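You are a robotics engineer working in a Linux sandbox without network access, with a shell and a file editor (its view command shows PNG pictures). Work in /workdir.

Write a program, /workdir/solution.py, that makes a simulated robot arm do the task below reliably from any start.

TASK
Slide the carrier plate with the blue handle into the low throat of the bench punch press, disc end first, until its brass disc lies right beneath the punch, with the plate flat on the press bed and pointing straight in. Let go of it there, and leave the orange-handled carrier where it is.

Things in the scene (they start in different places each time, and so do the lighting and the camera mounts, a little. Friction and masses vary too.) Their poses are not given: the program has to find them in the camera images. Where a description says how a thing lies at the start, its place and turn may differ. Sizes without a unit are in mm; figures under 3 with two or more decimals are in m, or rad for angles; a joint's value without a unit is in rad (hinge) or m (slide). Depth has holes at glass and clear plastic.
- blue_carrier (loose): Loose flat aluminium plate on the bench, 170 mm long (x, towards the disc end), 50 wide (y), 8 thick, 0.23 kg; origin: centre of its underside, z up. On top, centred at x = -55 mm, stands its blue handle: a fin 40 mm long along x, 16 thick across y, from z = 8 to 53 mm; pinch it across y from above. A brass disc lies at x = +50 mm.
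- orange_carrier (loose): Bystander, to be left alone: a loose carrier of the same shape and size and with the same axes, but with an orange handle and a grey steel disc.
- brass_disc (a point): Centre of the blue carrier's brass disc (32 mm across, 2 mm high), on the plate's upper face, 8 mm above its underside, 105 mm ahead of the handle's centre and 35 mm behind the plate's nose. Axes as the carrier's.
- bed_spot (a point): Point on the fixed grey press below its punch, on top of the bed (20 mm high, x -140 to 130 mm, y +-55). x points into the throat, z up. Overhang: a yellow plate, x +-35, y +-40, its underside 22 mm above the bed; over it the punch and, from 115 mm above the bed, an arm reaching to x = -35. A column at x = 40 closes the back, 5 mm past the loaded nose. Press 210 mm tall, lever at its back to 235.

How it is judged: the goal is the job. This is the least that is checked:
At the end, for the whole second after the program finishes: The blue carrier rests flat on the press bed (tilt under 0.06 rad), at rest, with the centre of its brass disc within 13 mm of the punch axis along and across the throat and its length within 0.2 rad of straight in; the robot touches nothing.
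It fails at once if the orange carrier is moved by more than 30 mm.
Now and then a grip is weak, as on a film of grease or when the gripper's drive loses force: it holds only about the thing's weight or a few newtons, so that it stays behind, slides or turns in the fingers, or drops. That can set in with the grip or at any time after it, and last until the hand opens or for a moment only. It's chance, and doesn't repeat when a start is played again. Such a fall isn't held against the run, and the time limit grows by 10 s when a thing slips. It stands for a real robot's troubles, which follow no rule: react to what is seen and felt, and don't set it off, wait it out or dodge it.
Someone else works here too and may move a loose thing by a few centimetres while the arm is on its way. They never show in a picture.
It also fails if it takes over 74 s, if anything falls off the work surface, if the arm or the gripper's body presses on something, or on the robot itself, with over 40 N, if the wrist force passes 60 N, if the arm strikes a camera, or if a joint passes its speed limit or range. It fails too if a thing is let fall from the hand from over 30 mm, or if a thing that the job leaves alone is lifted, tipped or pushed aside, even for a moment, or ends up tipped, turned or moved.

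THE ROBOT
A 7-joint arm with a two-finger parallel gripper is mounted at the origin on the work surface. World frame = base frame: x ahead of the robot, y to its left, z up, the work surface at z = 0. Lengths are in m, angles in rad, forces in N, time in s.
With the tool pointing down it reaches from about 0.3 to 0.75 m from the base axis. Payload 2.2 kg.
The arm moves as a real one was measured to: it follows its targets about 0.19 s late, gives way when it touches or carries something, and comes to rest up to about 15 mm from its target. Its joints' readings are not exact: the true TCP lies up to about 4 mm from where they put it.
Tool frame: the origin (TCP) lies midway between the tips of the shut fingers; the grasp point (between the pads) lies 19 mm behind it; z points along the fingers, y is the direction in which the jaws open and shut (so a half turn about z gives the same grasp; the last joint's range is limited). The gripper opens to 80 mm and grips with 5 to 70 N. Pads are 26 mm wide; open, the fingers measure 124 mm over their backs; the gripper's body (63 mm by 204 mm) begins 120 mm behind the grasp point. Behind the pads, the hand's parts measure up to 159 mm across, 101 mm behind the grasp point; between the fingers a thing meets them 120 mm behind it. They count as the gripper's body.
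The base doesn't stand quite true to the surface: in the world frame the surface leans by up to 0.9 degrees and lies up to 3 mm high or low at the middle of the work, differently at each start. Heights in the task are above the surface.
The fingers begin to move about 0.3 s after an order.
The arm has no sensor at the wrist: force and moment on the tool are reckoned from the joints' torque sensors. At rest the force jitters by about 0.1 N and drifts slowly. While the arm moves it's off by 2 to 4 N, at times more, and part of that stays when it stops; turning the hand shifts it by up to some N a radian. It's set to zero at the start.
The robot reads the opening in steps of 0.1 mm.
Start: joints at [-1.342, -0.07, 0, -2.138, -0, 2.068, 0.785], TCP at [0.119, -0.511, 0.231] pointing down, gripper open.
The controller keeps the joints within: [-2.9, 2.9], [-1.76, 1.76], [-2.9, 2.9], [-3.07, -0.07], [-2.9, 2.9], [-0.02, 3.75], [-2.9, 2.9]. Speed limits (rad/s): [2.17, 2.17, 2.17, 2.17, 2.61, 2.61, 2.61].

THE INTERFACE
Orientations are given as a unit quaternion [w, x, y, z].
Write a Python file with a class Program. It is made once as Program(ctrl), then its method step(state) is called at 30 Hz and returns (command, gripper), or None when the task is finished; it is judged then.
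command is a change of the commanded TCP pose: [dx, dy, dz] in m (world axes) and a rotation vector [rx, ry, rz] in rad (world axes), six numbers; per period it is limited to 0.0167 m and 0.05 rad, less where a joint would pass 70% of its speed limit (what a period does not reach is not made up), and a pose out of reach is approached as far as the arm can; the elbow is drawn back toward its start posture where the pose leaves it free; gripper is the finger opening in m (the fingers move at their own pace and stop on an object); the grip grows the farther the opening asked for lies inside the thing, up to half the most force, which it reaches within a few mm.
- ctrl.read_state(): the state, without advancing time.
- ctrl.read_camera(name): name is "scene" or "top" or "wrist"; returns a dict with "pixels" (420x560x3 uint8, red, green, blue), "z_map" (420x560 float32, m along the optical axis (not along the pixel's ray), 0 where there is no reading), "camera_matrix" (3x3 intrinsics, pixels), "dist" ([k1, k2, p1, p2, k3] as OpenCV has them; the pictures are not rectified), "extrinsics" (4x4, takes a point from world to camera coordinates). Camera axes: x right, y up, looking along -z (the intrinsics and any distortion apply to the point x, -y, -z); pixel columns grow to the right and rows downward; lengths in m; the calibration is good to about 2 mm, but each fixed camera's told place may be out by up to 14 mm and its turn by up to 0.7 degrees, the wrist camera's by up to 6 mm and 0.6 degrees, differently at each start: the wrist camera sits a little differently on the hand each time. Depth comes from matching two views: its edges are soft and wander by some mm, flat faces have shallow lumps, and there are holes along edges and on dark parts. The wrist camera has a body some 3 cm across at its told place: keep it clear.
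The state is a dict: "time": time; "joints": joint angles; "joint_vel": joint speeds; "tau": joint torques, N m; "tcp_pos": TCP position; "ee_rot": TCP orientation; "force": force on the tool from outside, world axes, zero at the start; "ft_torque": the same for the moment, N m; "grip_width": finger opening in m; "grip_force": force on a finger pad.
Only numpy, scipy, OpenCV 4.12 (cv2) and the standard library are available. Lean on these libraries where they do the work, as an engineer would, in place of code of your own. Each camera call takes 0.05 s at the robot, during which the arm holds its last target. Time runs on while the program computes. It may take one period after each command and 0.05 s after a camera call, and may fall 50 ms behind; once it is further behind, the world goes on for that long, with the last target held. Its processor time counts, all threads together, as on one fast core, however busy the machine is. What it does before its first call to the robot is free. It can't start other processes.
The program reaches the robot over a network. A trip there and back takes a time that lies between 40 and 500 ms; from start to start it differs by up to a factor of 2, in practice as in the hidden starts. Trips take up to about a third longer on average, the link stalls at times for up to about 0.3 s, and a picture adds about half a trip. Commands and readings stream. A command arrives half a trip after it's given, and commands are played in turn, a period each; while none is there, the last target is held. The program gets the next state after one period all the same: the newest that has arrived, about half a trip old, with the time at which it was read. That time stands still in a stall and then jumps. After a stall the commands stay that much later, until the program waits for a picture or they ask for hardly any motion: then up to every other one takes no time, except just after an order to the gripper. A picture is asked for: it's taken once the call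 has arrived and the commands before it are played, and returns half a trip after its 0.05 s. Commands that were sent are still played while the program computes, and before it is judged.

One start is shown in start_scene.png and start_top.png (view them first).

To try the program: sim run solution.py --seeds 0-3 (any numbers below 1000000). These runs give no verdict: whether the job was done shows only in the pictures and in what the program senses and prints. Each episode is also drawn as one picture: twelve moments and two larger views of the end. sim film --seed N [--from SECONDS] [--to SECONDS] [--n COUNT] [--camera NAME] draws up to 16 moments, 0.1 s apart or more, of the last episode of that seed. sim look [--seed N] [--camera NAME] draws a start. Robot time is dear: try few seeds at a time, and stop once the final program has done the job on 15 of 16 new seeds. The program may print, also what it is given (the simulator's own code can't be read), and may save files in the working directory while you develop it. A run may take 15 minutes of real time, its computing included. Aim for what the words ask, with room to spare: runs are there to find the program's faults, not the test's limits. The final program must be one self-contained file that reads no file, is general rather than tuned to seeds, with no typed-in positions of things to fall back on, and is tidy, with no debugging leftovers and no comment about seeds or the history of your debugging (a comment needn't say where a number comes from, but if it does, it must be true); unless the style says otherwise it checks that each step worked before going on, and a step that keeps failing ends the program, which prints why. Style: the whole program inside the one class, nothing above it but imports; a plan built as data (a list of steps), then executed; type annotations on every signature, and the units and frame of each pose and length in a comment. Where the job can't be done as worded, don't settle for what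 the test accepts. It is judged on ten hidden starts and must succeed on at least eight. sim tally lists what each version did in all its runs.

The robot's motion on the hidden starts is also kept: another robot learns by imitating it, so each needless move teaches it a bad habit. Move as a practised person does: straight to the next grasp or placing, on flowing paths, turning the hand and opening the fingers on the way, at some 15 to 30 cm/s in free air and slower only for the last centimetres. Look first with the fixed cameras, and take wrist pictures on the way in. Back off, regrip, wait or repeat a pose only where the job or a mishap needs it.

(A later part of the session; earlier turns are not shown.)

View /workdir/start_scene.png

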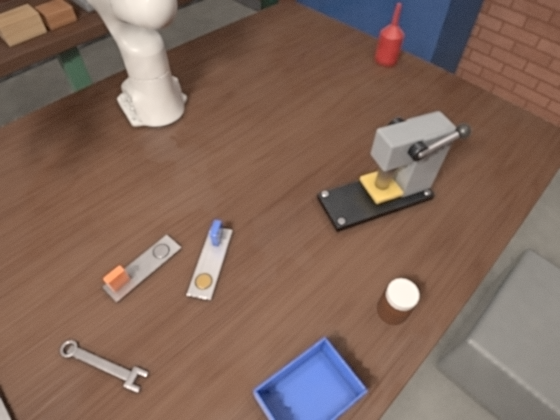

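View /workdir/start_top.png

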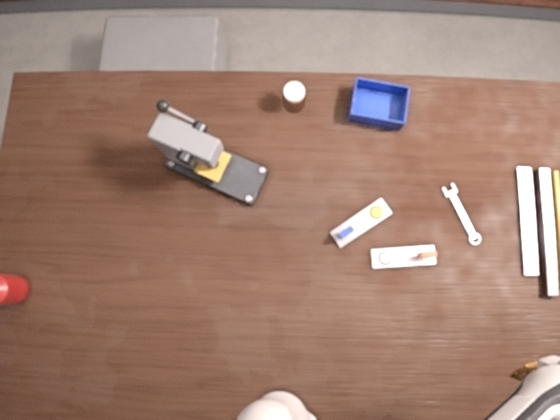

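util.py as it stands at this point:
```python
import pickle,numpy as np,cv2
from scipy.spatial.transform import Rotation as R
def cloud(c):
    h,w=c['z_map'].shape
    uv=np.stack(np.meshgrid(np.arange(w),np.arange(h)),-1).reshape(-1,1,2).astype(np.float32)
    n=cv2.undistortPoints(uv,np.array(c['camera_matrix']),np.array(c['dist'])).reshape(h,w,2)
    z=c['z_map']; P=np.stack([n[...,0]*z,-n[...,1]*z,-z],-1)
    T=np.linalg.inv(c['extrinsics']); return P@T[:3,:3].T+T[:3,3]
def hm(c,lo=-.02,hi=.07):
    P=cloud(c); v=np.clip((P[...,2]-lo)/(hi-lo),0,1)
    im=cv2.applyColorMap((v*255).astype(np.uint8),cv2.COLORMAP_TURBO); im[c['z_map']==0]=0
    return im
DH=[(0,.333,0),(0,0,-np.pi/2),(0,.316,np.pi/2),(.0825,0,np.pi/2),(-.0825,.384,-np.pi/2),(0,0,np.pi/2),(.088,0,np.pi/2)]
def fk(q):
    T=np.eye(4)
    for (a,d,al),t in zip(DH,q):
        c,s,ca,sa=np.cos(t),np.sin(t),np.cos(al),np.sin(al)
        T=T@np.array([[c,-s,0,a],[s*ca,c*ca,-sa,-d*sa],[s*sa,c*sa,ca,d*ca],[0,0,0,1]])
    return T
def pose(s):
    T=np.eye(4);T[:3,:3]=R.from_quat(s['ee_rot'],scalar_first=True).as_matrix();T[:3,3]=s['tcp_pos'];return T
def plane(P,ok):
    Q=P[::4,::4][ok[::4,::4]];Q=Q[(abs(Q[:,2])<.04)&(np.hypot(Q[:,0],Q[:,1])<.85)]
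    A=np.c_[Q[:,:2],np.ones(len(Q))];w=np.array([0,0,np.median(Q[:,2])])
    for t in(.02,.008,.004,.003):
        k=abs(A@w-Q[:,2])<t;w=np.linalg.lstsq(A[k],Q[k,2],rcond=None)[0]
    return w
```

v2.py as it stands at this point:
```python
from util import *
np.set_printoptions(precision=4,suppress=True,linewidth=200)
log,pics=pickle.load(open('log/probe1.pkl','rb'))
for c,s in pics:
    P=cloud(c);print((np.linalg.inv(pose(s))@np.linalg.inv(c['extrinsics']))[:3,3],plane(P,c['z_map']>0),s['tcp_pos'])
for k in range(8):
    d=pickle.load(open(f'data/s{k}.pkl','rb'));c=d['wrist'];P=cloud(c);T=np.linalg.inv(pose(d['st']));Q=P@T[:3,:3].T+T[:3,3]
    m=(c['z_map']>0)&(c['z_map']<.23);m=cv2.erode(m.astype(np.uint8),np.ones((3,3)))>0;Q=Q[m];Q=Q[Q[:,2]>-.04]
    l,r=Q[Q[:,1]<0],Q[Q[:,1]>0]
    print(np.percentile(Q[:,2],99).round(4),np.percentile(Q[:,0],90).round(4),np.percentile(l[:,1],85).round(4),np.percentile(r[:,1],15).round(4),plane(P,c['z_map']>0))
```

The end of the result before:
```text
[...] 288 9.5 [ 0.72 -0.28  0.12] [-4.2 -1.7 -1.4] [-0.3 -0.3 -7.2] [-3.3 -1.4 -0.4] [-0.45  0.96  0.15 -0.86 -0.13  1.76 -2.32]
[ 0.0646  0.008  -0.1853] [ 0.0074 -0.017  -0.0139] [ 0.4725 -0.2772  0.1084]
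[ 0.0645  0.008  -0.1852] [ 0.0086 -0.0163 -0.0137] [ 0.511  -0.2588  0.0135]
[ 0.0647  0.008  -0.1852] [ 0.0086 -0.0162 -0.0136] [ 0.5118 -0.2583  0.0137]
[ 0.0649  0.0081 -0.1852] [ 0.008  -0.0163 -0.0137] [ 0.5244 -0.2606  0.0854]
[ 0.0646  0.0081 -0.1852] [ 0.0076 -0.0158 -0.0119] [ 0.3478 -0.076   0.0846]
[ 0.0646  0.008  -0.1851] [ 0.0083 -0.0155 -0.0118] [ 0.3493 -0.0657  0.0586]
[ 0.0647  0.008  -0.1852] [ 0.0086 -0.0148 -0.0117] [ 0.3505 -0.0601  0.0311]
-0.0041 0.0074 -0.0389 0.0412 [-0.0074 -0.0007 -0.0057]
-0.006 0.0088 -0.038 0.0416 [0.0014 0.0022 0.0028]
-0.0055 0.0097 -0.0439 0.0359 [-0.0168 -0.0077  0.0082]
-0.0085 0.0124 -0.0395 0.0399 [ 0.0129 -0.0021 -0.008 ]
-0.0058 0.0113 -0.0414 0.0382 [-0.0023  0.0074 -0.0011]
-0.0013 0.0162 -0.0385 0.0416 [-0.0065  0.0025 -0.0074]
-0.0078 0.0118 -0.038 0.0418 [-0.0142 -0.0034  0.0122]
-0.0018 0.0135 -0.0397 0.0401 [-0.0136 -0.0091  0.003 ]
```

```bash
cd /workdir; cat > solution.py <<'E'
from collections import Counter, deque
from collections.abc import Callable, Iterator
from typing import Any, NamedTuple

import cv2
import numpy as np
from scipy import ndimage
from scipy.interpolate import BSpline
from scipy.optimize import least_squares
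from scipy.spatial.transform import Rotation


class Program:
    """Slides the blue carrier into the throat of the punch press and lets go of it.

    Units are m, rad, N and s. Frames:
      world    the robot's base frame.
      carrier  centre of the plate's underside, x towards the disc, z up.
      press    on the bed beneath the punch, x into the throat, z up.
      hand     the tool frame turned half about its x: origin at the TCP, z up the
               fingers, x towards the wrist camera.
    A "pose" is a 4x4 matrix. A "stance" is the hand's [x, y, z, yaw, pitch, roll] in the
    world, its yaw not wrapped, so that it also tells how far the last joint is wound.

    The handle is pinched with the camera on the disc's side and the hand leaning back.
    The camera then clears the press's arm and sees plate and press in one picture, so
    that the error of its mount drops out of their alignment.
    """

    Motion = Iterator[tuple[np.ndarray, float]]  # one (command, finger opening) a period

    class Mishap(Exception):
        """A step's check failed; the message says why."""

    class Step(NamedTuple):
        name: str
        action: Callable[[], Iterator]
        remedy: Callable[[], Iterator] | None  # done after a mishap ...
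        resume: str  # ... before the plan is taken up again at this step

    class View(NamedTuple):
        points: np.ndarray  # rows x columns x 3, m, world; NaN without depth
        height: np.ndarray  # m above the bench
        blueness: np.ndarray  # (blue - red) / (blue + red)
        bench: np.ndarray  # pose of the bench's surface, world
        camera: np.ndarray  # pose of the camera, world

    class Face(NamedTuple):
        """A level rectangle, centred in y; m, in the frame of the thing it belongs to."""
        z: float
        back: float
        front: float
        half_width: float

    # The carrier; m, carrier frame.
    PLATE = Face(0.008, -0.085, 0.085, 0.025)
    HANDLE = Face(0.053, -0.075, -0.035, 0.008)
    HANDLE_X = -0.055
    DISC_X = 0.050
    GRIP_TCP = (-0.051, 0.0, 0.021)

    # The press; m, press frame.
    BED = Face(0.0, -0.140, 0.130, 0.055)
    OVERHANG = Face(0.032, -0.035, 0.035, 0.040)
    BED_HEIGHT = 0.020  # above the bench
    PRESS_TOP = 0.190
    MOUTH_X = -0.150  # carrier's origin when it is lined up in front of the overhang
    SLIDE_Z = 0.003  # plate's underside while it slides in

    # The robot.
    PERIOD = 1 / 30  # s
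    LINKS = ((0.0, 0.333, 0), (0.0, 0.0, -1), (0.0, 0.316, 1), (0.0825, 0.0, 1),
             (-0.0825, 0.384, -1), (0.0, 0.0, 1), (0.088, 0.3123, 1))  # a, d (m), quarter twists
    LAST_JOINT_RANGE = 2.85  # rad, either way
    ELBOW_RANGE = (-2.95, -0.72)  # rad
    LEANS = (0.31, 0.23, 0.15, 0.07, 0.0, -0.1, -0.2)  # rad, back from upright, best first
    PAD_Z = 0.019  # m, hand frame: the grasp point
    HAND_OUTLINE = np.array(  # m, hand frame: lower corners of the body, and the camera
        [[x, y, z] for x in (-0.035, 0.035) for y, z in
         ((-0.102, 0.135), (-0.08, 0.115), (0.0, 0.115), (0.08, 0.115), (0.102, 0.135))]
        + [[0.08, 0.0, 0.165]])
    OPEN, SHUT = 0.050, 0.0  # m, finger openings
    HELD_WIDTH = (0.011, 0.019)  # m, finger opening with the handle between the pads
    FREE_SPEED, NEAR_SPEED, TURN_SPEED = 0.28, 0.11, 1.3  # m/s, m/s, rad/s
    FORCE_LIMIT = 14.0  # N of change during a move
    LOOK_RISE = 0.085  # m above the grasp, where the carrier is looked at
    CARRY_Z = 0.068  # m, plate's underside above the bench: clears the other handle

    # The height map of the bench; m, world.
    CELL, MAP_CORNER, MAP_SHAPE = 0.005, (0.1, -0.7), (180, 280)

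    MAX_MISHAPS = 4  # of one step

    def __init__(self, ctrl: Any) -> None:
        self.ctrl = ctrl
        self.state: dict = ctrl.read_state()
        self.rays: dict[str, np.ndarray] = {}  # per camera: pixel rays, camera frame
        self.home = self._stance(self._hand(), 0.0)
        self.target = self.home.copy()  # stance the hand is meant to have
        self.trim = np.zeros(6)  # added to the target against the arm's sag and friction
        self.sent = self.home.copy()  # stance the commands add up to
        self.expected = deque([self.home.copy()] * 24, maxlen=24)  # sent, with the arm's lag
        self.opening = self.OPEN
        self.mount = np.eye(4)  # wrist camera, hand frame
        self.bench = np.eye(4)  # world
        self.carrier = np.eye(4)  # world, while it is not held
        self.press: np.ndarray | None = None  # world
        self.held: np.ndarray | None = None  # carrier, hand frame, while it is held
        self.relief = np.zeros(self.MAP_SHAPE)  # m above the bench, without the blue carrier
        self.plan = [
            self.Step("survey", self._survey, self._withdraw, "survey"),
            self.Step("approach", self._approach, None, "survey"),
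            self.Step("grasp", self._grasp, self._let_go, "approach"),
            self.Step("lift", self._lift, self._let_go, "approach"),
            self.Step("carry", self._carry, self._let_go, "approach"),
            self.Step("line up", self._line_up, self._let_go, "approach"),
            self.Step("insert", self._insert, None, "line up"),
            self.Step("release", self._release, None, "approach"),
        ]
        self.commands = self._execute()

    def step(self, state: dict) -> tuple[np.ndarray, float] | None:
        self.state = state
        return next(self.commands, None)

    def _execute(self) -> Motion:
        """Works through the plan; after a mishap, applies the step's remedy and resumes."""
        names = [step.name for step in self.plan]
        mishaps: Counter[str] = Counter()
        index, remedy = 0, None
        while index < len(self.plan):
            step = self.plan[index]
            try:
                if remedy:
                    yield from remedy()
                    remedy = None
                yield from step.action()
                index += 1
            except self.Mishap as mishap:
                print(f"{self.state['time']:.1f} s, {step.name}: {mishap}")
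                mishaps[step.name] += 1
                if mishaps[step.name] >= self.MAX_MISHAPS:
                    print(f"Giving up: '{step.name}' keeps failing.")
                    return
                if not remedy:
                    index, remedy = names.index(step.resume), step.remedy

    # ------------------------------------------------------------------ steps

    def _survey(self) -> Motion:
        """Finds the carrier, and at first the press and the clutter, with the fixed cameras."""
        views = [self._look("top"), self._look("scene")]
        found = [(view, pose) for view in views
                 if (pose := self._find_carrier(view, (0.0,))) is not None]
        if not found:
            raise self.Mishap("the fixed cameras do not show the blue carrier")
        self.carrier = self._mean_on_bench([pose for _, pose in found], 0.0)
        if self.press is None:
            presses = [pose for view in views if (pose := self._find_press(view)) is not None]
            if not presses:
                raise self.Mishap("the fixed cameras do not show the press")
            self.press = self._mean_on_bench(presses, self.BED_HEIGHT)
            self.relief = self._map_relief(*found[0])
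            self.mount = np.linalg.inv(self.ctrl.read_camera("wrist")["extrinsics"] @ self._hand())
        yield self._tick(self.target)

    def _approach(self) -> Motion:
        """Flies to just above the handle and locates it afresh, as it may have been moved."""
        for _ in range(2):
            above = self._choose_grip() + [0, 0, self.LOOK_RISE, 0, 0, 0]
            via = self.target + 0.75 * (above - self.target)
            via[2:] = max(via[2], above[2] + 0.1 * np.hypot(*(above - self.target)[:2])), *above[3:]
            yield from self._move([via, above], self.FREE_SPEED)
            view = self._look("wrist")
            seen = self._find_carrier(view, tuple(np.linspace(-0.3, 0.3, 11)))
            if seen is None:
                raise self.Mishap("the wrist camera does not show the blue carrier")
            self.bench, self.carrier = view.bench, seen
            change = self._choose_grip() - above
            if np.hypot(*change[:2]) < 0.08 and abs(change[3]) < 0.6:
                return
        raise self.Mishap("the carrier is not where it was just seen")

    def _grasp(self) -> Motion:
        grip = self._choose_grip()
        yield from self._move([grip + [0, 0, 0.06, 0, 0, 0], grip + [0, 0, 0.04, 0, 0, 0], grip],
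                              0.16, arrive=0.05)
        yield from self._settle(0.008, 1.0)
        self.opening = self.SHUT
        yield from self._wait(lambda: self.state["grip_width"] < self.HELD_WIDTH[1], 2.0)
        yield from self._wait(lambda: self.state["grip_force"] > 25, 0.2)
        if not self._holding():
            raise self.Mishap(f"the fingers shut to {self.state['grip_width']:.3f} m")
        held = np.linalg.inv(self._hand()) @ self.carrier
        self.held = self._pose(0, 0, 0, 0, self._stance(held, 0.0)[4]) @ self._pose(
            *-np.array(self.GRIP_TCP))

    def _lift(self) -> Motion:
        """Lifts the carrier straight up and checks that it came along level."""
        if self._in_throat(self.carrier):
            return
        raised = self._stance(self._level(self.carrier, self.CARRY_Z) @ np.linalg.inv(self.held),
                              self.target[3])
        raised[[0, 1, 3]] = self.target[[0, 1, 3]]
        raised[2] = max(raised[2], self.target[2] + 0.03)
        yield from self._move([raised], 0.2)
        self._check_hold(self._look("wrist"))

    def _carry(self) -> Motion:
        if self._in_throat(self._carried()):
            return
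        yield from self._move(self._route(self._mouth(self.held)), self.FREE_SPEED)

    def _line_up(self) -> Motion:
        """Measures plate and press in one picture, and checks that this grip can do the job."""
        if self.held is None:
            raise self.Mishap("the hand is empty")
        view = self._look("wrist")
        self._check_hold(view)
        self._sight_press(view)
        x, _, z = (self._pose(-self.DISC_X, 0, 0) @ np.linalg.inv(self.held) @ self.mount)[:3, 3]
        if np.hypot(max(self.OVERHANG.back - x, 0), max(z - self.PRESS_TOP, 0)) < 0.028:
            raise self.Mishap("with this grip the camera would come too near the press")
        yield self._tick(self.target)

    def _insert(self) -> Motion:
        """Sinks to the bed, slides in until the disc is beneath the punch, and checks it."""
        path = [] if self._in_throat(self._carried()) else [
            self._at_press(self.MOUTH_X, 0.012), self._at_press(self.MOUTH_X, self.SLIDE_Z),
            self._at_press(self.MOUTH_X + 0.02, self.SLIDE_Z)]
        path += [self._at_press(-self.DISC_X - 0.01, self.SLIDE_Z)] if path else []
        yield from self._move(path + [self._at_press(-self.DISC_X, -0.001)],
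                              self.NEAR_SPEED, arrive=0.03)
        yield from self._settle(0.003, 1.0)
        view = self._look("wrist")
        self._check_hold(view)
        self._sight_press(view)
        self._check_seated(view.camera @ np.linalg.inv(self.mount) @ self.held, 0.005)

    def _release(self) -> Motion:
        """Opens, draws the hand up and away from the press, and checks the result."""
        self.carrier, self.held = self._carried(), None
        yield from self._open()
        away = self.press[:3, :3] @ [-0.025, 0, 0.08]
        yield from self._move([self.target + np.r_[away, 0, 0, 0]], 0.2)
        view = self._look("wrist")
        seen = self._fit_carrier(view, [self.carrier])
        if seen is None:
            raise self.Mishap("the carrier is not where it was let go")
        self.carrier = seen
        self._sight_press(view)
        self._check_seated(seen, 0.008)
        print("Done: the brass disc lies beneath the punch.")

    # --------------------------------------------------------------- remedies

    def _withdraw(self) -> Motion:
        """Takes the arm out of the fixed cameras' sight."""
        up = self.target.copy()
        up[2] = self.home[2]
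        yield from self._move([up, self.home], self.FREE_SPEED)

    def _let_go(self) -> Motion:
        """Sets the carrier down flat if it is still held, opens, and rises clear of it."""
        if self.held is not None:
            self.carrier = self._carried()
            try:
                yield from self._set_down()
            except self.Mishap as mishap:
                print(f"{self.state['time']:.1f} s, setting down: {mishap}")
                if self.held is not None and self._lowest(self._carried()) > 0.025:
                    raise
            self.held = None
        yield from self._open()
        clear = self.target.copy()
        clear[2] = max(clear[2], self.carrier[2, 3] + 0.075, self.bench[2, 3] + 0.085)
        yield from self._move([clear], 0.2)

    def _set_down(self) -> Motion:
        """Lays the carrier on the bed if it is in the throat, else on the nearest clear spot."""
        carried = self._carried()
        if self._in_throat(carried):
            rest = self._level(carried, self.BED_HEIGHT)
        else:
            rest = self._clear_spot(carried)
        # The plate turns level about the pads as it lands; the hand keeps its tilt.
        pads = np.linalg.solve(self.held, [0, 0, self.PAD_Z, 1])
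        hand = self._pose(*self.target)
        down = self.target.copy()
        down[:3] = (rest @ pads)[:3] - hand[:3, 2] * self.PAD_Z
        down[3] += self._stance(np.linalg.inv(self._level(carried, 0.0)) @ rest, 0.0)[3]
        path = [down]
        if np.hypot(*(down - self.target)[:2]) > 0.025:
            rise = max(0.03 - self._lowest(carried), 0.0)
            over = np.r_[down[:2], self.target[2] + rise, down[3:]]
            path = [self.target + [0, 0, rise, 0, 0, 0], over, over, down]
        yield from self._move(path, 0.15, arrive=0.05)
        self.carrier = rest
        yield from self._settle(0.004, 0.8)

    def _open(self) -> Motion:
        self.opening = self.OPEN
        yield from self._wait(lambda: self.state["grip_width"] > 0.024, 2.0)
        if self.state["grip_width"] <= 0.024:
            raise self.Mishap("the fingers do not open")

    # ----------------------------------------------------------------- checks

    def _holding(self) -> bool:
        return self.HELD_WIDTH[0] < self.state["grip_width"] < self.HELD_WIDTH[1]

    def _check_hold(self, view: View) -> None:
        """Measures how the carrier sits in the hand; it must be level and well gripped."""
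        hand = view.camera @ np.linalg.inv(self.mount)
        guesses = [hand @ self._pose(0, 0, self.PAD_Z, 0, droop) @ self._pose(0, 0, -self.PAD_Z - sag)
                   @ self.held for droop in np.arange(-0.2, 0.9, 0.04)
                   for sag in np.arange(-0.008, 0.025, 0.004)]
        seen = self._fit_carrier(view, guesses)
        if seen is None:
            raise self.Mishap("the plate is not seen in the hand")
        self.held = np.linalg.inv(hand) @ seen
        self.bench = view.bench
        tilt = np.arccos(min(seen[:3, 2] @ view.bench[:3, 2], 1.0))
        slide = np.linalg.inv(self.held)[:3, 3] - self.GRIP_TCP
        if tilt > 0.1 or abs(slide[0]) > 0.018 or slide[2] > 0.016:
            raise self.Mishap(f"the carrier sits badly in the fingers: tilt {tilt:.2f} rad, "
                              f"{slide[0]:.3f} m along and {slide[2]:.3f} m up the handle")

    def _check_seated(self, carrier: np.ndarray, tolerance: float) -> None:
        """The carrier (world) must lie flat and straight, its disc within tolerance (m)."""
        disc = np.linalg.inv(self.press) @ carrier @ self._pose(self.DISC_X, 0, 0)
        x, y, z, yaw, pitch, roll = self._stance(disc, 0.0)
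        if max(abs(x), abs(y), abs(z)) > tolerance or abs(yaw) > 0.08 or np.hypot(pitch, roll) > 0.05:
            raise self.Mishap(f"the disc is off by ({x:.3f}, {y:.3f}, {z:.3f}) m, "
                              f"yaw {yaw:.2f}, pitch {pitch:.2f}, roll {roll:.2f} rad")

    def _in_throat(self, carrier: np.ndarray) -> bool:
        """Whether the carrier (world) lies on the bed with its nose at or under the overhang."""
        x, y, z, yaw = self._stance(np.linalg.inv(self.press) @ carrier, 0.0)[:4]
        return x > -0.128 and abs(y) < 0.04 and z < 0.018 and abs(yaw) < 0.6

    # --------------------------------------------------------------- planning

    def _choose_grip(self) -> np.ndarray:
        """The grasp stance with the most lean that the arm reaches here and at the press.

        A narrow band of headings is beyond the last joint. There the hand turns as far as
        it can, and the shutting fingers turn the carrier the rest of the way.
        """
        best_cost, best = np.inf, None
        for rank, lean in enumerate(self.LEANS):
            if rank >= best_cost:
                break
            grip = self._pose(*self.GRIP_TCP, 0, -lean)
            square = self._stance(self.carrier @ grip, 0.0)
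            joints = self._joints(square)
            strain = sum(self._elbow_strain(q) for q in (
                joints, self._joints(square + [0, 0, self.LOOK_RISE, 0, 0, 0]),
                self._joints(self._mouth(np.linalg.inv(grip)))))
            for winding in (-2 * np.pi, 0.0, 2 * np.pi):
                last = joints[6] - winding
                skew = last - np.clip(last, -self.LAST_JOINT_RANGE, self.LAST_JOINT_RANGE)
                if abs(skew) > 0.45:
                    continue
                stance = square + [0, 0, 0, winding + skew, 0, 0]
                cost = rank + 100 * strain + 5 * abs(skew) + 0.2 * abs(stance[3] - self.target[3])
                cost += 200 * self._intrusion(self._apply(self._pose(*stance), self.HAND_OUTLINE))
                if skew:
                    turned = self._pose(*stance) @ np.linalg.inv(grip)
                    cost += 3 * np.any(self._relief_at(self._footprint(turned), 0.005) > 0.005)
                if cost < best_cost:
                    best_cost, best = cost, stance
        return best

    def _route(self, goal: np.ndarray) -> list[np.ndarray]:
        """Control stances of a short arc to the goal that keeps the load off other things."""
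        start = self.target
        chord = goal - start
        side = np.array([-chord[1], chord[0], 0, 0, 0, 0]) / max(np.hypot(*chord[:2]), 1e-6)
        outline = np.vstack([self._footprint(self.held), self.HAND_OUTLINE])
        relief = ndimage.maximum_filter(self.relief, 9)
        best_cost, best = np.inf, []
        for bow in (0.0, -0.05, 0.05, -0.1, 0.1, -0.17, 0.17):
            for turned in ((0.4, 0.9), (0.0, 0.5), (0.9, 1.0)):
                for rise in (0.0, 0.08):
                    path = [start + share * chord + bow * side + [0, 0, rise, 0, 0, 0]
                            for share in (0.3, 0.7)] + [goal]
                    path[0][3], path[1][3] = start[3] + chord[3] * np.array(turned)
                    stances = self._spline([start] + path, 20)
                    turns = Rotation.from_euler("ZYX", stances[:, 3:]).as_matrix()
                    points = outline @ turns.transpose(0, 2, 1) + stances[:, None, :3]
                    below = relief[self._cells(points)]
                    cost = np.linalg.norm(np.diff(stances[:, :3], axis=0), axis=1).sum() + rise
                    cost += 20 * max((below + 0.005 - self._height(points)).max(), 0)
                    cost += 5 * max(0.31 - np.hypot(*stances[:, :2].T).min(), 0)
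                    over = below[:, :-len(self.HAND_OUTLINE)] > 0.005
                    over &= ~self._inside(self._apply(np.linalg.inv(self.press), points),
                                          self.BED, 0.04)[:, :-len(self.HAND_OUTLINE)]
                    cost += 0.25 * over.any(axis=1).mean() + 0.25 * over.mean()
                    if cost < best_cost:
                        best_cost, best = cost, path
        return best

    def _clear_spot(self, carrier: np.ndarray) -> np.ndarray:
        """A pose on the bench (world) near the carrier's, in easy reach and clear of things."""
        room = ndimage.distance_transform_edt(self.relief < 0.005) * self.CELL
        flat = self._level(carrier, 0.0)
        offsets = np.mgrid[-20:21, -20:21, 0:1].reshape(3, -1).T * 0.01
        gap = room[self._cells(self._footprint(flat) + offsets[:, None])].min(axis=1)
        reach = np.hypot(*(self._apply(flat, np.array(self.GRIP_TCP)) + offsets)[:, :2].T)
        cost = (np.linalg.norm(offsets, axis=1) + 8 * np.maximum(0.035 - gap, 0)
                + 8 * np.maximum(0.34 - reach, 0) + 2 * np.maximum(reach - 0.72, 0))
        return self._level(self._pose(*offsets[cost.argmin()]) @ flat, 0.0)

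    def _mouth(self, held: np.ndarray) -> np.ndarray:
        """The stance that holds the carrier in front of the overhang, at carrying height."""
        carrier = self._level(self.press @ self._pose(self.MOUTH_X, 0, 0), self.CARRY_Z)
        return self._unwound(carrier @ np.linalg.inv(held))

    def _at_press(self, x: float, z: float) -> np.ndarray:
        """The stance that holds the carrier straight, its origin at x, z (m, press frame)."""
        return self._unwound(self.press @ self._pose(x, 0, z) @ np.linalg.inv(self.held))

    def _unwound(self, hand: np.ndarray) -> np.ndarray:
        """The stance for a hand pose (world) with the last joint nearest its middle."""
        return self._stance(hand, np.arctan2(hand[1, 3], hand[0, 3]) + np.pi / 4)

    def _joints(self, stance: np.ndarray) -> np.ndarray:
        """Joint angles for a stance, with the elbow up and the third joint at zero."""
        wanted = np.linalg.inv(self._pose(*stance) @ self._pose(0, 0, 0, -np.pi / 4, 0, np.pi))

        def error(free: np.ndarray) -> np.ndarray:
            pose = wanted
            for (a, d, twist), angle in zip(self.LINKS, np.insert(free, 2, 0.0)):
                c, s, straight = np.cos(angle), np.sin(angle), 1 - abs(twist)
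                pose = pose @ [[c, -s, 0, a], [s * straight, c * straight, -twist, -d * twist],
                               [s * twist, c * twist, straight, d * straight], [0, 0, 0, 1]]
            return np.r_[pose[:3, 3], cv2.Rodrigues(pose[:3, :3])[0].ravel()]

        bearing = np.arctan2(stance[1], stance[0])
        guess = [bearing, 0.3, -2.0, 0.0, 2.3, bearing + np.pi / 4 - stance[3]]
        return np.insert(least_squares(error, guess, method="lm", ftol=1e-3, xtol=1e-3,
                                       max_nfev=60).x, 2, 0.0)

    def _elbow_strain(self, joints: np.ndarray) -> float:
        """How far (rad) the elbow is too stretched or too folded."""
        return abs(joints[3] - np.clip(joints[3], *self.ELBOW_RANGE))

    def _intrusion(self, points: np.ndarray) -> float:
        """How deep (m) the points (world) reach into the things on the bench."""
        return max((self._relief_at(points, 0.015) - self._height(points)).max(), 0.0)

    def _relief_at(self, points: np.ndarray, margin: float) -> np.ndarray:
        """Height (m) of the tallest thing within margin (m) of each point (world)."""
        size = 2 * round(margin / self.CELL) + 1
        return ndimage.maximum_filter(self.relief, size)[self._cells(points)]

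    def _cells(self, points: np.ndarray) -> tuple[np.ndarray, np.ndarray]:
        cells = ((points[..., :2] - self.MAP_CORNER) / self.CELL).astype(int)
        cells = np.clip(cells, 0, np.array(self.MAP_SHAPE) - 1)
        return cells[..., 0], cells[..., 1]

    # ------------------------------------------------------------- perception

    def _look(self, name: str) -> View:
        """Takes a picture and turns it into world points with heights above the bench."""
        image = self.ctrl.read_camera(name)
        stride = 2 if name == "wrist" else 1
        depth = cv2.medianBlur(image["z_map"], 3)[::stride, ::stride]
        if name not in self.rays:
            pixels = np.indices(depth.shape, np.float32)[::-1].reshape(2, -1).T * stride
            flat = cv2.undistortPoints(pixels[:, None], np.array(image["camera_matrix"]),
                                       np.array(image["dist"]))[:, 0]
            self.rays[name] = np.c_[flat * [1, -1], -np.ones(len(flat))].reshape(*depth.shape, 3)
        camera = np.linalg.inv(image["extrinsics"])
        points = self._apply(camera, self.rays[name] * np.where(depth > 0, depth, np.nan)[..., None])

        sample = points[::4, ::4].reshape(-1, 3)
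        sample = sample[(np.abs(sample[:, 2]) < 0.045) & (np.hypot(*sample[:, :2].T) < 0.9)]
        if len(sample) < 200:
            raise self.Mishap(f"the {name} camera does not show the bench")
        bench = self._pose(0, 0, np.percentile(sample[:, 2], 35))
        for band in (0.015, 0.008, 0.004, 0.003):
            bench = self._fit_plane(bench, sample, band)

        red, _, blue = cv2.split(image["pixels"][::stride, ::stride].astype(np.float32))
        now = self.ctrl.read_state()
        for _ in range(round((now["time"] - self.state["time"]) / self.PERIOD)):
            self._expect()
        self.state = now
        return self.View(points, (points - bench[:3, 3]) @ bench[:3, 2],
                         (blue - red) / (blue + red + 1), bench, camera)

    def _find_carrier(self, view: View, pitches: tuple[float, ...]) -> np.ndarray | None:
        """The blue carrier's pose (world): a blue blob of the handle's size with a plate below."""
        mask = (view.height > 0.035) & (view.height < 0.1) & (view.blueness > -0.03)
        blobs = [(np.percentile(view.blueness[blob], 75), blob)
                 for blob in self._blobs(view, mask, 0.022, 0.065)]
        angles = [(yaw, pitch) for yaw in np.arange(0, 2 * np.pi, 0.1) for pitch in pitches]
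        for blueness, blob in sorted(blobs, key=lambda entry: -entry[0]):
            if blueness < 0.03:
                break
            heights = view.height[blob]
            crest = np.percentile(heights, 90)
            guesses = np.tile(np.eye(4), (len(angles), 1, 1))
            guesses[:, :3, :3] = view.bench[:3, :3] @ Rotation.from_euler("ZY", angles).as_matrix()
            guesses[:, :3, 3] = np.median(view.points[blob][heights > crest - 0.008], axis=0)
            on_bench = len(pitches) == 1 and crest < 0.062
            drop = np.median(heights[heights > crest - 0.008]) if on_bench else self.HANDLE.z
            pose = self._fit_carrier(view, guesses @ self._pose(-self.HANDLE_X, 0, -drop))
            if pose is not None:
                return pose
        return None

    def _fit_carrier(self, view: View, guesses: list[np.ndarray] | np.ndarray) -> np.ndarray | None:
        """Refines the guessed pose (world) that best explains the plate ahead of the handle."""
        guesses = np.asarray(guesses)
        blade = self.Face(self.PLATE.z, -0.02, 0.085, 0.022)
        points = view.points[view.height > 0.004]
        points = points[np.linalg.norm(points - guesses[:, :3, 3].mean(axis=0), axis=1) < 0.19]
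        sample = points[::max(len(points) // 1500, 1)].astype(np.float32)
        inverse = np.linalg.inv(guesses).astype(np.float32)
        local = sample @ inverse[:, :3, :3].transpose(0, 2, 1) + inverse[:, None, :3, 3]
        closeness = np.maximum(1 - np.abs(local[..., 2] - blade.z) / 0.005, 0)
        pose = guesses[(closeness * self._inside(local, blade, 0.0)).sum(axis=1).argmax()]

        lift = self._pose(0, 0, blade.z)
        for band, margin in ((0.005, 0.02), (0.002, 0.008)):
            local = self._apply(np.linalg.inv(pose), points)
            bare = self._inside(local, blade, -0.002)
            bare &= np.hypot(local[:, 0] - self.DISC_X, local[:, 1]) > 0.018
            if np.count_nonzero(bare & (np.abs(local[:, 2] - blade.z) < band)) < 25:
                return None
            pose = self._fit_plane(pose @ lift, points[bare], band) @ np.linalg.inv(lift)
            pose, match = self._fit_outline(
                view, pose, [(self.PLATE, True), (self.HANDLE, view.blueness > 0.03)], margin)
        return pose if match > 0.7 else None

    def _find_press(self, view: View) -> np.ndarray | None:
        """The press's pose (world): the flat top of its arm, with the bed running out in front."""
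        mask = np.abs(view.height - self.BED_HEIGHT - self.PRESS_TOP) < 0.008
        bed = view.points[np.abs(view.height - self.BED_HEIGHT) < 0.005][::2]
        apron = self.Face(0.0, -0.19, -0.08, self.BED.half_width)
        for blob in self._blobs(view, mask, 0.1, 0.24):
            top = view.points[blob]
            centre = np.median(top, axis=0) - [0, 0, self.PRESS_TOP]
            near = bed[np.linalg.norm(bed - centre, axis=1) < 0.2]
            guesses = [self._pose(*centre, yaw) for yaw in np.arange(0, 2 * np.pi, 0.1)]
            pose = max(guesses, key=lambda guess: np.count_nonzero(
                self._inside(self._apply(np.linalg.inv(guess), near), apron, 0.0)))
            front = np.percentile(self._apply(np.linalg.inv(pose), top)[:, 0], 1)
            pose = self._fit_press(view, pose @ self._pose(front - self.OVERHANG.back, 0, 0))
            if pose is not None:
                return pose
        return None

    def _fit_press(self, view: View, guess: np.ndarray) -> np.ndarray | None:
        """Refines a pose of the press (world) on the outlines of its bed and overhang."""
        pose = self._level(guess, self.BED_HEIGHT, view.bench)
        for faces, margin in (((self.BED,), 0.04), ((self.BED, self.OVERHANG), 0.01)):
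            pose, match = self._fit_outline(view, pose, [(face, True) for face in faces], margin)
        return pose if match > 0.7 else None

    def _sight_press(self, view: View) -> None:
        seen = self._fit_press(view, self.press)
        if seen is None:
            raise self.Mishap("the wrist camera does not show the press")
        self.press = seen

    def _fit_outline(self, view: View, pose: np.ndarray, faces: list[tuple[Face, np.ndarray | bool]],
                     margin: float) -> tuple[np.ndarray, float]:
        """Shifts and turns a pose (world) in its own plane to fit the faces' outlines.

        Rays that end at a face's level, on pixels its mask allows, belong inside it; rays that
        pass below that level belong outside. Only rays within margin (m) of a face count.
        Also returns the share of the rays into the first face that do end on it.
        """
        inverse = np.linalg.inv(pose)
        local = self._apply(inverse, view.points)
        eye = self._apply(inverse, view.camera[:3, 3])
        groups = []
        for face, allowed in faces:
            ends = (np.abs(local[..., 2] - face.z) <= 0.004) & allowed
            seen = ends | (local[..., 2] < face.z - 0.004)
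            rays = local[seen] - eye
            hits = eye[:2] + rays[:, :2] * ((face.z - eye[2]) / rays[:, 2:])
            near = self._inside(hits, face, margin)
            groups.append((face, hits[near], np.where(ends[seen][near], 1.0, -1.0)))

        def distances(shift: np.ndarray, face: Program.Face, hits: np.ndarray) -> np.ndarray:
            c, s = np.cos(shift[2]), np.sin(shift[2])
            return self._outside_by((hits - shift[:2]) @ [[c, -s], [s, c]], face)

        def misfit(shift: np.ndarray) -> np.ndarray:
            return np.concatenate([np.maximum(sign * distances(shift, face, hits), 0)
                                   for face, hits, sign in rims] + [shift * [0.1, 0.1, 0.01]])

        rims = []
        for face, hits, sign in groups:
            rim = np.flatnonzero(~self._inside(hits, face, -margin))
            rim = rim[::max(len(rim) // 2500, 1)]
            rims.append((face, hits[rim], sign[rim]))
        shift = least_squares(misfit, np.zeros(3), loss="soft_l1", f_scale=0.002,
                              x_scale=[0.01, 0.01, 0.1], ftol=1e-3, max_nfev=20).x
        face, hits, sign = groups[0]
        within = sign[distances(shift, face, hits) < 0]
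        match = np.mean(within > 0) if len(within) >= 50 else 0.0
        return pose @ self._pose(shift[0], shift[1], 0, shift[2]), match

    def _fit_plane(self, pose: np.ndarray, points: np.ndarray, band: float) -> np.ndarray:
        """Lays a pose's xy plane through the points (world) that lie within band (m) of it."""
        local = self._apply(np.linalg.inv(pose), points)
        local = local[np.abs(local[:, 2]) < band]
        slope_x, slope_y, z = np.linalg.lstsq(np.c_[local[:, :2], np.ones(len(local))], local[:, 2])[0]
        return pose @ self._pose(0, 0, z, 0, -np.arctan(slope_x), np.arctan(slope_y))

    @staticmethod
    def _blobs(view: View, mask: np.ndarray, shortest: float, longest: float) -> list[np.ndarray]:
        """Masks of the connected parts whose length (m, seen from above) is in the range."""
        count, labels, stats, _ = cv2.connectedComponentsWithStats(mask.astype(np.uint8))
        blobs = [labels == k for k in range(1, count) if stats[k, cv2.CC_STAT_AREA] >= 20]
        return [blob for blob in blobs if shortest < max(
            cv2.minAreaRect(view.points[blob][:, :2].astype(np.float32))[1]) < longest]

    def _map_relief(self, view: View, carrier: np.ndarray) -> np.ndarray:
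        """Heights (m) of what stands on the bench, but for the robot and the carrier (world)."""
        smooth = cv2.medianBlur(np.nan_to_num(view.height).astype(np.float32), 5)
        raised = (smooth > 0.005) & (view.height < 0.24) & (view.points[..., 0] > 0.2)
        points, heights = view.points[raised], view.height[raised]
        other = ~self._inside(self._apply(np.linalg.inv(carrier), points), self.PLATE, 0.012)
        relief = np.zeros(self.MAP_SHAPE)
        np.maximum.at(relief, self._cells(points[other]), heights[other])
        return ndimage.grey_opening(ndimage.grey_closing(relief, 2), 2)

    # ----------------------------------------------------------------- motion

    def _move(self, path: list[np.ndarray], speed: float, arrive: float | None = None) -> Motion:
        """Follows the spline of the control stances, watching the grip and the force.

        speed is the cruise and arrive the speed over the last millimetres, both m/s.
        """
        stances = self._spline([self.target] + path, 200)
        lengths = np.linalg.norm(np.diff(stances[:, :3], axis=0), axis=1)
        turns = np.linalg.norm(np.diff(stances[:, 3:], axis=0), axis=1)
        speeds = np.minimum(speed, (arrive or speed) + 3 * np.cumsum(lengths[::-1])[::-1])
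        cruise = np.r_[0, np.cumsum(np.maximum(lengths / speeds, turns / self.TURN_SPEED))]
        ramp = min(0.35, cruise[-1]) + 1e-6  # s, to speed up and to slow down
        times = np.arange(self.PERIOD, cruise[-1] + ramp + self.PERIOD, self.PERIOD)
        pace = np.clip(np.minimum(times, cruise[-1] + ramp - times) / ramp, 1e-3, 1)
        progress = np.cumsum(pace) / pace.sum() * cruise[-1]
        start, resting = self.target.copy(), self.state["force"]
        for stance in np.array([np.interp(progress, cruise, axis) for axis in stances.T]).T:
            yield self._tick(stance)
            self._watch_grip()
            force = self.state["force"] - resting
            if np.linalg.norm(force) > self.FORCE_LIMIT:
                yield from self._give_way(start)
                raise self.Mishap(f"met a force of {np.round(force, 1)} N")

    def _give_way(self, start: np.ndarray) -> Motion:
        """Takes the target back to the hand, and a little further towards the start stance."""
        ahead, here = self.target, self._stance(self._hand(), self.target[3])
        back = start - here
        back *= min(0.015 / max(np.linalg.norm(back[:3]), 1e-6), 1.0)
        change = here + back - ahead
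        periods = int(max(np.linalg.norm(change[:3]) / 0.012, np.linalg.norm(change[3:]) / 0.04)) + 3
        for share in np.linspace(0, 1, periods + 1)[1:]:
            yield self._tick(ahead + share * change, adapt=False)
        for _ in range(12):
            yield self._tick(self.target, adapt=False)

    def _watch_grip(self) -> None:
        if self.held is not None and not self._holding():
            self.carrier, self.held = self._level(self._carried(), 0.0), None
            raise self.Mishap("the carrier slipped out of the fingers")

    def _settle(self, tolerance: float, patience: float) -> Motion:
        """Holds the target until the TCP is within tolerance (m), for at most patience (s)."""
        yield from self._wait(
            lambda: np.linalg.norm(self.state["tcp_pos"] - self.target[:3]) < tolerance, patience)
        self._watch_grip()

    def _wait(self, done: Callable[[], bool], patience: float) -> Motion:
        for _ in range(round(patience / self.PERIOD)):
            if done():
                return
            yield self._tick(self.target)

    def _tick(self, target: np.ndarray, adapt: bool = True) -> tuple[np.ndarray, float]:
        """One period's command towards the target stance.

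        The link's delay varies, so the reading is compared with the recent command that
        explains it best; what remains is the arm's own error, which the trim takes up.
        """
        if adapt:
            errors = np.array(self.expected) - self.trim - self._stance(self._hand(), self.sent[3])
            errors[:, 3] = (errors[:, 3] + np.pi) % (2 * np.pi) - np.pi
            ages = np.arange(len(errors))[::-1]
            cost = np.sum((errors * [1, 1, 1, 0.15, 0.15, 0.15]) ** 2, axis=1) + ((ages - 8) * 5e-4) ** 2
            limit = np.repeat([0.035, 0.2], 3)  # m, rad
            correction = 0.12 * np.clip(errors[cost.argmin()], -limit / 4, limit / 4)
            self.trim = np.clip(self.trim + correction, -limit, limit)
        self.target, before, self.sent = target, self.sent, target + self.trim
        self._expect()
        turn = Rotation.from_euler("ZYX", self.sent[3:]) * Rotation.from_euler("ZYX", before[3:]).inv()
        return np.r_[(self.sent - before)[:3], turn.as_rotvec()], self.opening

    def _expect(self) -> None:
        """Advances the model of the arm's lag by one period."""
        self.expected.append(self.expected[-1] + 0.2 * (self.sent - self.expected[-1]))

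    @staticmethod
    def _spline(stances: list[np.ndarray], count: int) -> np.ndarray:
        """Samples the clamped B-spline that has the stances as its control points."""
        degree = min(len(stances) - 1, 3 if len(stances) == 4 else 2)
        knots = np.r_[[0] * degree, np.linspace(0, 1, len(stances) - degree + 1), [1] * degree]
        return BSpline(knots, np.array(stances), degree)(np.linspace(0, 1, count))

    # --------------------------------------------------------------- geometry

    def _hand(self) -> np.ndarray:
        """The hand's pose (world) as last read."""
        pose = np.eye(4)
        pose[:3, :3] = Rotation.from_quat(np.roll(self.state["ee_rot"], -1)).as_matrix() * [1, -1, -1]
        pose[:3, 3] = self.state["tcp_pos"]
        return pose

    def _carried(self) -> np.ndarray:
        """The held carrier's pose (world)."""
        return self._hand() @ self.held

    def _height(self, points: np.ndarray) -> np.ndarray:
        """Heights (m) of points (world) above the bench."""
        return (points - self.bench[:3, 3]) @ self.bench[:3, 2]

    def _lowest(self, carrier: np.ndarray) -> float:
        """Height (m) above the bench of the lowest point of the carrier (world)."""
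        return self._height(self._footprint(carrier)).min()

    def _footprint(self, carrier: np.ndarray) -> np.ndarray:
        """Points (m) spread over the plate's underside, in the frame its pose is given in."""
        return self._apply(carrier, np.array(
            [[x, y, 0.0] for x in np.linspace(self.PLATE.back, self.PLATE.front, 8)
             for y in (-self.PLATE.half_width, 0.0, self.PLATE.half_width)]))

    def _level(self, pose: np.ndarray, height: float, bench: np.ndarray | None = None) -> np.ndarray:
        """The pose (world) laid parallel to the bench, at a height (m) above it."""
        bench = self.bench if bench is None else bench
        x, y, _, yaw = self._stance(np.linalg.inv(bench) @ pose, 0.0)[:4]
        return bench @ self._pose(x, y, height, yaw)

    def _mean_on_bench(self, poses: list[np.ndarray], height: float) -> np.ndarray:
        """The mean of poses (world), laid parallel to the bench at a height (m) above it."""
        first_yaw = self._stance(poses[0], 0.0)[3]
        mean = np.mean([self._stance(pose, first_yaw) for pose in poses], axis=0)
        return self._level(self._pose(*mean), height)

    @staticmethod
    def _pose(x: float, y: float, z: float, yaw: float = 0.0, pitch: float = 0.0,
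              roll: float = 0.0) -> np.ndarray:
        pose = np.eye(4)
        if yaw or pitch or roll:
            pose[:3, :3] = Rotation.from_euler("ZYX", [yaw, pitch, roll]).as_matrix()
        pose[:3, 3] = x, y, z
        return pose

    @staticmethod
    def _stance(pose: np.ndarray, near_yaw: float) -> np.ndarray:
        """[x, y, z, yaw, pitch, roll] of a pose, the yaw within half a turn of near_yaw."""
        yaw, pitch, roll = Rotation.from_matrix(pose[:3, :3]).as_euler("ZYX")
        return np.r_[pose[:3, 3], near_yaw + (yaw - near_yaw + np.pi) % (2 * np.pi) - np.pi, pitch, roll]

    @staticmethod
    def _apply(pose: np.ndarray, points: np.ndarray) -> np.ndarray:
        return points @ pose[:3, :3].T + pose[:3, 3]

    @staticmethod
    def _outside_by(points: np.ndarray, face: Face) -> np.ndarray:
        """How far (m) points lie outside a face's outline, negative inside; in its frame."""
        x, y = points[..., 0], points[..., 1]
        return np.maximum(np.maximum(face.back - x, x - face.front), np.abs(y) - face.half_width)

    def _inside(self, points: np.ndarray, face: Face, margin: float) -> np.ndarray:
        return self._outside_by(points, face) < margin
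E
sed -i 's/face: Program.Face, hits/face: "Program.Face", hits/' solution.py
cat > off.py <<'E'
import time,sys
from util import *
from solution import Program
np.set_printoptions(precision=3,suppress=True,linewidth=200)
class C:
    def __init__(s,d): s.d=d
    def read_state(s): return s.d['st']
    def read_camera(s,n): return s.d[n]
def draw(p,c,pose,faces,im):
    for f in faces:
        Q=p._apply(np.array(c['extrinsics'])@pose,np.array([[f.back,-f.half_width,f.z],[f.front,-f.half_width,f.z],[f.front,f.half_width,f.z],[f.back,f.half_width,f.z]]))*[1,-1,-1]
        uv=cv2.projectPoints(Q,np.zeros(3),np.zeros(3),np.array(c['camera_matrix']),np.array(c['dist']))[0]
        cv2.polylines(im,[np.round(uv*16).astype(np.int32)],True,(0,255,0),1,cv2.LINE_AA,4)
if __name__=='__main__':
  for k in range(8):
    d=pickle.load(open(f'data/s{k}.pkl','rb'));p=Program(C(d))
    for n in('top','scene'):
        t=time.process_time();v=p._look(n);t1=time.process_time();a=p._find_carrier(v,(0.,));t2=time.process_time();b=p._find_press(v);t3=time.process_time()
        print(k,n,a is not None and p._stance(a,0),b is not None and p._stance(b,0)[:4],np.diff([t,t1,t2,t3]))
    list(p._survey());t=time.process_time();g=p._choose_grip();t1=time.process_time()
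    p.target=g+[0,0,.068,0,0,0];p.held=np.linalg.inv(p._pose(*g))@p.carrier;r=p._route(p._mouth(p.held))
    print('   grip',g,p._joints(g),p._joints(r[-1]),t1-t,time.process_time()-t1,r[0],r[1])
  log,pics=pickle.load(open('log/probe1.pkl','rb'));ims=[]
  for i,(c,s) in enumerate(pics):
    p=Program(C({'st':s,'wrist':c}));p.mount=np.linalg.inv(c['extrinsics']@p._hand());v=p._look('wrist');im=c['pixels'][...,::-1].copy();t=time.process_time()
    if i<3: a=p._find_carrier(v,tuple(np.linspace(-.3,.3,11)));held=np.linalg.inv(p._hand())@a
    else:
        p.held=held;p._check_hold(v);a=p._carried()
    t=time.process_time()-t
    draw(p,c,a,[p.PLATE,p.HANDLE],im)
    f=c['pixels'];hsv=cv2.cvtColor(f,cv2.COLOR_RGB2HSV)[::2,::2];L=p._apply(np.linalg.inv(a),v.points);m=(hsv[...,1]>80)&(hsv[...,2]>100)&(np.hypot(L[...,0]-.05,L[...,1])<.02)
    print(i,p._stance(np.linalg.inv(p._hand())@a,0),'disc',L[m].mean(0)*1e3,t)
    if i>3:
        b=p._fit_press(v,p._pose(.4617,.1032,.02,1.012));print('    press',p._stance(b,0));draw(p,c,b,[p.BED,p.OVERHANG],im)
        L=p._apply(np.linalg.inv(b),v.points);m=(hsv[...,1]>80)&(hsv[...,0]>14)&(hsv[...,0]<35)&(L[...,2]>.015)&(L[...,0]>-.045)
        print('    yellow',np.percentile(L[m],[3,50,97],axis=0).T*1e3,'bed z',np.nanmedian(L[p._inside(L,p.BED,-.005)&(abs(L[...,2])<.004)][:,2]))
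    ims.append(im)
  cv2.imwrite('pics/h.png',np.vstack([np.hstack(ims[i:i+3]) for i in (0,4)]))
E
OMP_NUM_THREADS=1 python3 off.py
```

```text
0 top [ 0.556 -0.058  0.007  2.57  -0.012  0.013] [0.635 0.221 0.032 1.043] [0.065 0.078 0.055]
0 scene [ 0.543 -0.052  0.     2.551 -0.003  0.017] [0.621 0.225 0.026 1.076] [0.032 0.061 0.089]
   grip [ 0.592 -0.083  0.021  2.561 -0.31   0.   ] [-0.192  0.652  0.    -1.636  0.127  1.997 -2.037] [ 0.005  0.077  0.    -2.42   0.531  2.59  -0.712] 0.01014905399999999 0.015433084999999958 [ 0.573 -0.044  0.089  1.96  -0.31   0.   ] [ 0.548  0.009  0.089  1.21  -0.31   0.   ]
1 top [ 0.611 -0.204  0.006  2.911  0.002  0.126] [0.586 0.137 0.029 0.969] [0.028 0.041 0.041]
1 scene [ 0.602 -0.21   0.015  2.953 -0.009 -0.012] [0.581 0.132 0.041 1.023] [0.03  0.055 0.041]
   grip [ 0.657 -0.218  0.021  2.932 -0.31   0.   ] [-0.307  1.062  0.    -0.9   -0.03   1.653 -2.447] [-0.175 -0.05   0.    -2.572  0.552  2.576 -0.847] 0.010742415000000172 0.014257334999999927 [ 0.602 -0.163  0.089  2.158 -0.31   0.   ] [ 0.529 -0.089  0.089  1.19  -0.31   0.   ]
2 top [ 0.535 -0.099 -0.008  1.824 -0.001 -0.016] [0.461 0.284 0.017 1.698] [0.027 0.051 0.047]
2 scene [ 0.553 -0.115 -0.007  1.748 -0.007  0.023] [0.474 0.267 0.015 1.713] [0.029 0.056 0.055]
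   grip [ 0.555 -0.157  0.021  1.786 -0.31   0.   ] [-0.383  0.506  0.    -1.906  0.319  2.209 -1.601] [ 0.017  0.101  0.    -2.342  0.442  2.355 -1.232] 0.008435033000000036 0.013801565000000071 [ 0.537 -0.087  0.089  1.754 -0.31   0.   ] [ 0.513  0.007  0.089  1.714 -0.31   0.   ]
3 top [ 0.664 -0.279  0.003  2.914  0.033 -0.076] [0.582 0.106 0.02  1.398] [0.026 0.044 0.043]
3 scene [ 0.668 -0.264 -0.006  2.825  0.013 -0.002] [0.578 0.113 0.013 1.461] [0.03  0.052 0.044]
   grip [ 0.715 -0.285  0.021  2.869 -0.07   0.   ] [-0.377  1.078  0.    -0.886 -0.008  1.895 -2.458] [-0.188  0.216  0.    -2.169  0.101  2.379 -0.906] 0.04326073699999977 0.015359386000000086 [ 0.628 -0.258  0.089  2.293 -0.07  -0.   ] [ 0.562 -0.18   0.089  1.574 -0.07  -0.   ]
4 top [ 0.637 -0.236 -0.003 -1.415  0.01   0.055] [0.494 0.278 0.021 1.142] [0.029 0.054 0.047]
4 scene [ 0.63  -0.228 -0.003 -1.391  0.02   0.003] [0.492 0.286 0.025 1.164] [0.029 0.063 0.09 ]
   grip [ 0.625 -0.182  0.021 -1.403 -0.31   0.   ] [-0.2    0.518  0.    -1.945 -0.507  2.515  2.396] [ 0.145 -0.216  0.    -2.772  0.584  2.655 -0.728] 0.008998993999999705 0.014239045000000061 [ 0.561 -0.098  0.089 -1.403 -0.31   0.   ] [ 0.476  0.014  0.089 -0.125 -0.31   0.   ]
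5 top [ 0.49  -0.304 -0.004  1.156 -0.01   0.012] [0.571 0.152 0.02  1.18 ] [0.027 0.051 0.041]
5 scene [ 0.496 -0.31  -0.001  1.182  0.009  0.005] [0.57  0.15  0.021 1.232] [0.027 0.059 0.088]
   grip [ 0.473 -0.354  0.021  1.169 -0.31   0.   ] [-0.757  0.497  0.    -1.935  0.387  2.282 -1.417] [-0.195  0.049  0.    -2.43   0.504  2.47  -1.015] 0.009500132999999966 0.019291116999999858 [ 0.431 -0.255  0.089  1.184 -0.31   0.   ] [ 0.441 -0.128  0.089  1.202 -0.31   0.   ]
6 top [ 0.47  -0.133  0.007  0.373  0.003 -0.051] [0.542 0.28  0.025 1.265] [0.028 0.048 0.044]
6 scene [ 0.478 -0.136  0.007  0.406 -0.002  0.018] [0.543 0.28  0.03  1.295] [0.029 0.063 0.049]
   grip [ 0.427 -0.154  0.021  0.389 -0.31   0.   ] [-0.335  0.067  0.    -2.683  0.924  2.886 -0.823] [ 0.073  0.001  0.    -2.507  0.539  2.552 -0.866] 0.010583873999999938 0.015969655999999333 [ 0.444 -0.081  0.089  0.746 -0.31   0.   ] [ 0.468  0.015  0.089  1.191 -0.31   0.   ]
7 top [ 0.594 -0.232 -0.014  1.421 -0.014 -0.047] [0.628 0.31  0.006 1.003] [0.029 0.047 0.047]
7 scene [ 0.596 -0.231  0.009  1.405 -0.    -0.028] [0.62  0.308 0.027 1.089] [0.028 0.054 0.049]
   grip [ 0.587 -0.282  0.021  1.413 -0.31   0.   ] [-0.557  0.664  0.    -1.645  0.344  2.157 -1.398] [ 0.192  0.076  0.    -2.438  0.525  2.665 -0.52 ] 0.00979135299999978 0.015208505999999566 [ 0.618 -0.149  0.089  1.266 -0.31  -0.   ] [ 0.592  0.018  0.089  1.083 -0.31  -0.   ]
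0 [ 0.043 -0.024 -0.136 -0.019  0.336 -0.016] disc [50.927 -0.424  9.93 ] 0.0302894819999997
1 [ 0.042  0.    -0.035 -0.017  0.346 -0.03 ] disc [50.938  0.184 10.044] 0.03237645200000028
2 [ 0.041 -0.002 -0.035  0.017  0.347 -0.011] disc [50.904 -0.267 10.019] 0.03149970199999963
3 [ 0.041 -0.002 -0.035  0.009  0.357 -0.011] disc [50.804  0.058 10.039] 0.025641130000000345
4 [ 0.04  -0.002 -0.035  0.013  0.358 -0.008] disc [51.027 -0.02  10.028] 0.02573259999999955
    press [ 0.478  0.09   0.01   1.002  0.009 -0.015]
    yellow [[-32.829 -20.851  -3.947]
 [-38.363  -1.318  36.512]
 [ 20.5    32.1    41.343]] bed z 0.0001167269928006344
5 [ 0.041 -0.002 -0.035  0.011  0.357 -0.01 ] disc [50.82  -0.148 10.031] 0.027400640999999837
    press [ 0.478  0.09   0.011  1.006  0.009 -0.015]
    yellow [[-32.854 -28.385 -18.516]
 [-38.523   0.325  38.011]
 [ 21.502  31.946  32.662]] bed z 9.991619550273056e-05
6 [ 0.041 -0.002 -0.035  0.015  0.349 -0.01 ] disc [50.952  0.175 10.038] 0.024940060000000486
    press [ 0.477  0.091  0.011  1.018  0.008 -0.015]
    yellow [[-32.797 -31.791 -28.103]
 [-38.56    0.51   36.345]
 [ 18.393  25.663  27.515]] bed z 9.059952086314278e-05
```

View /workdir/pics/h.png

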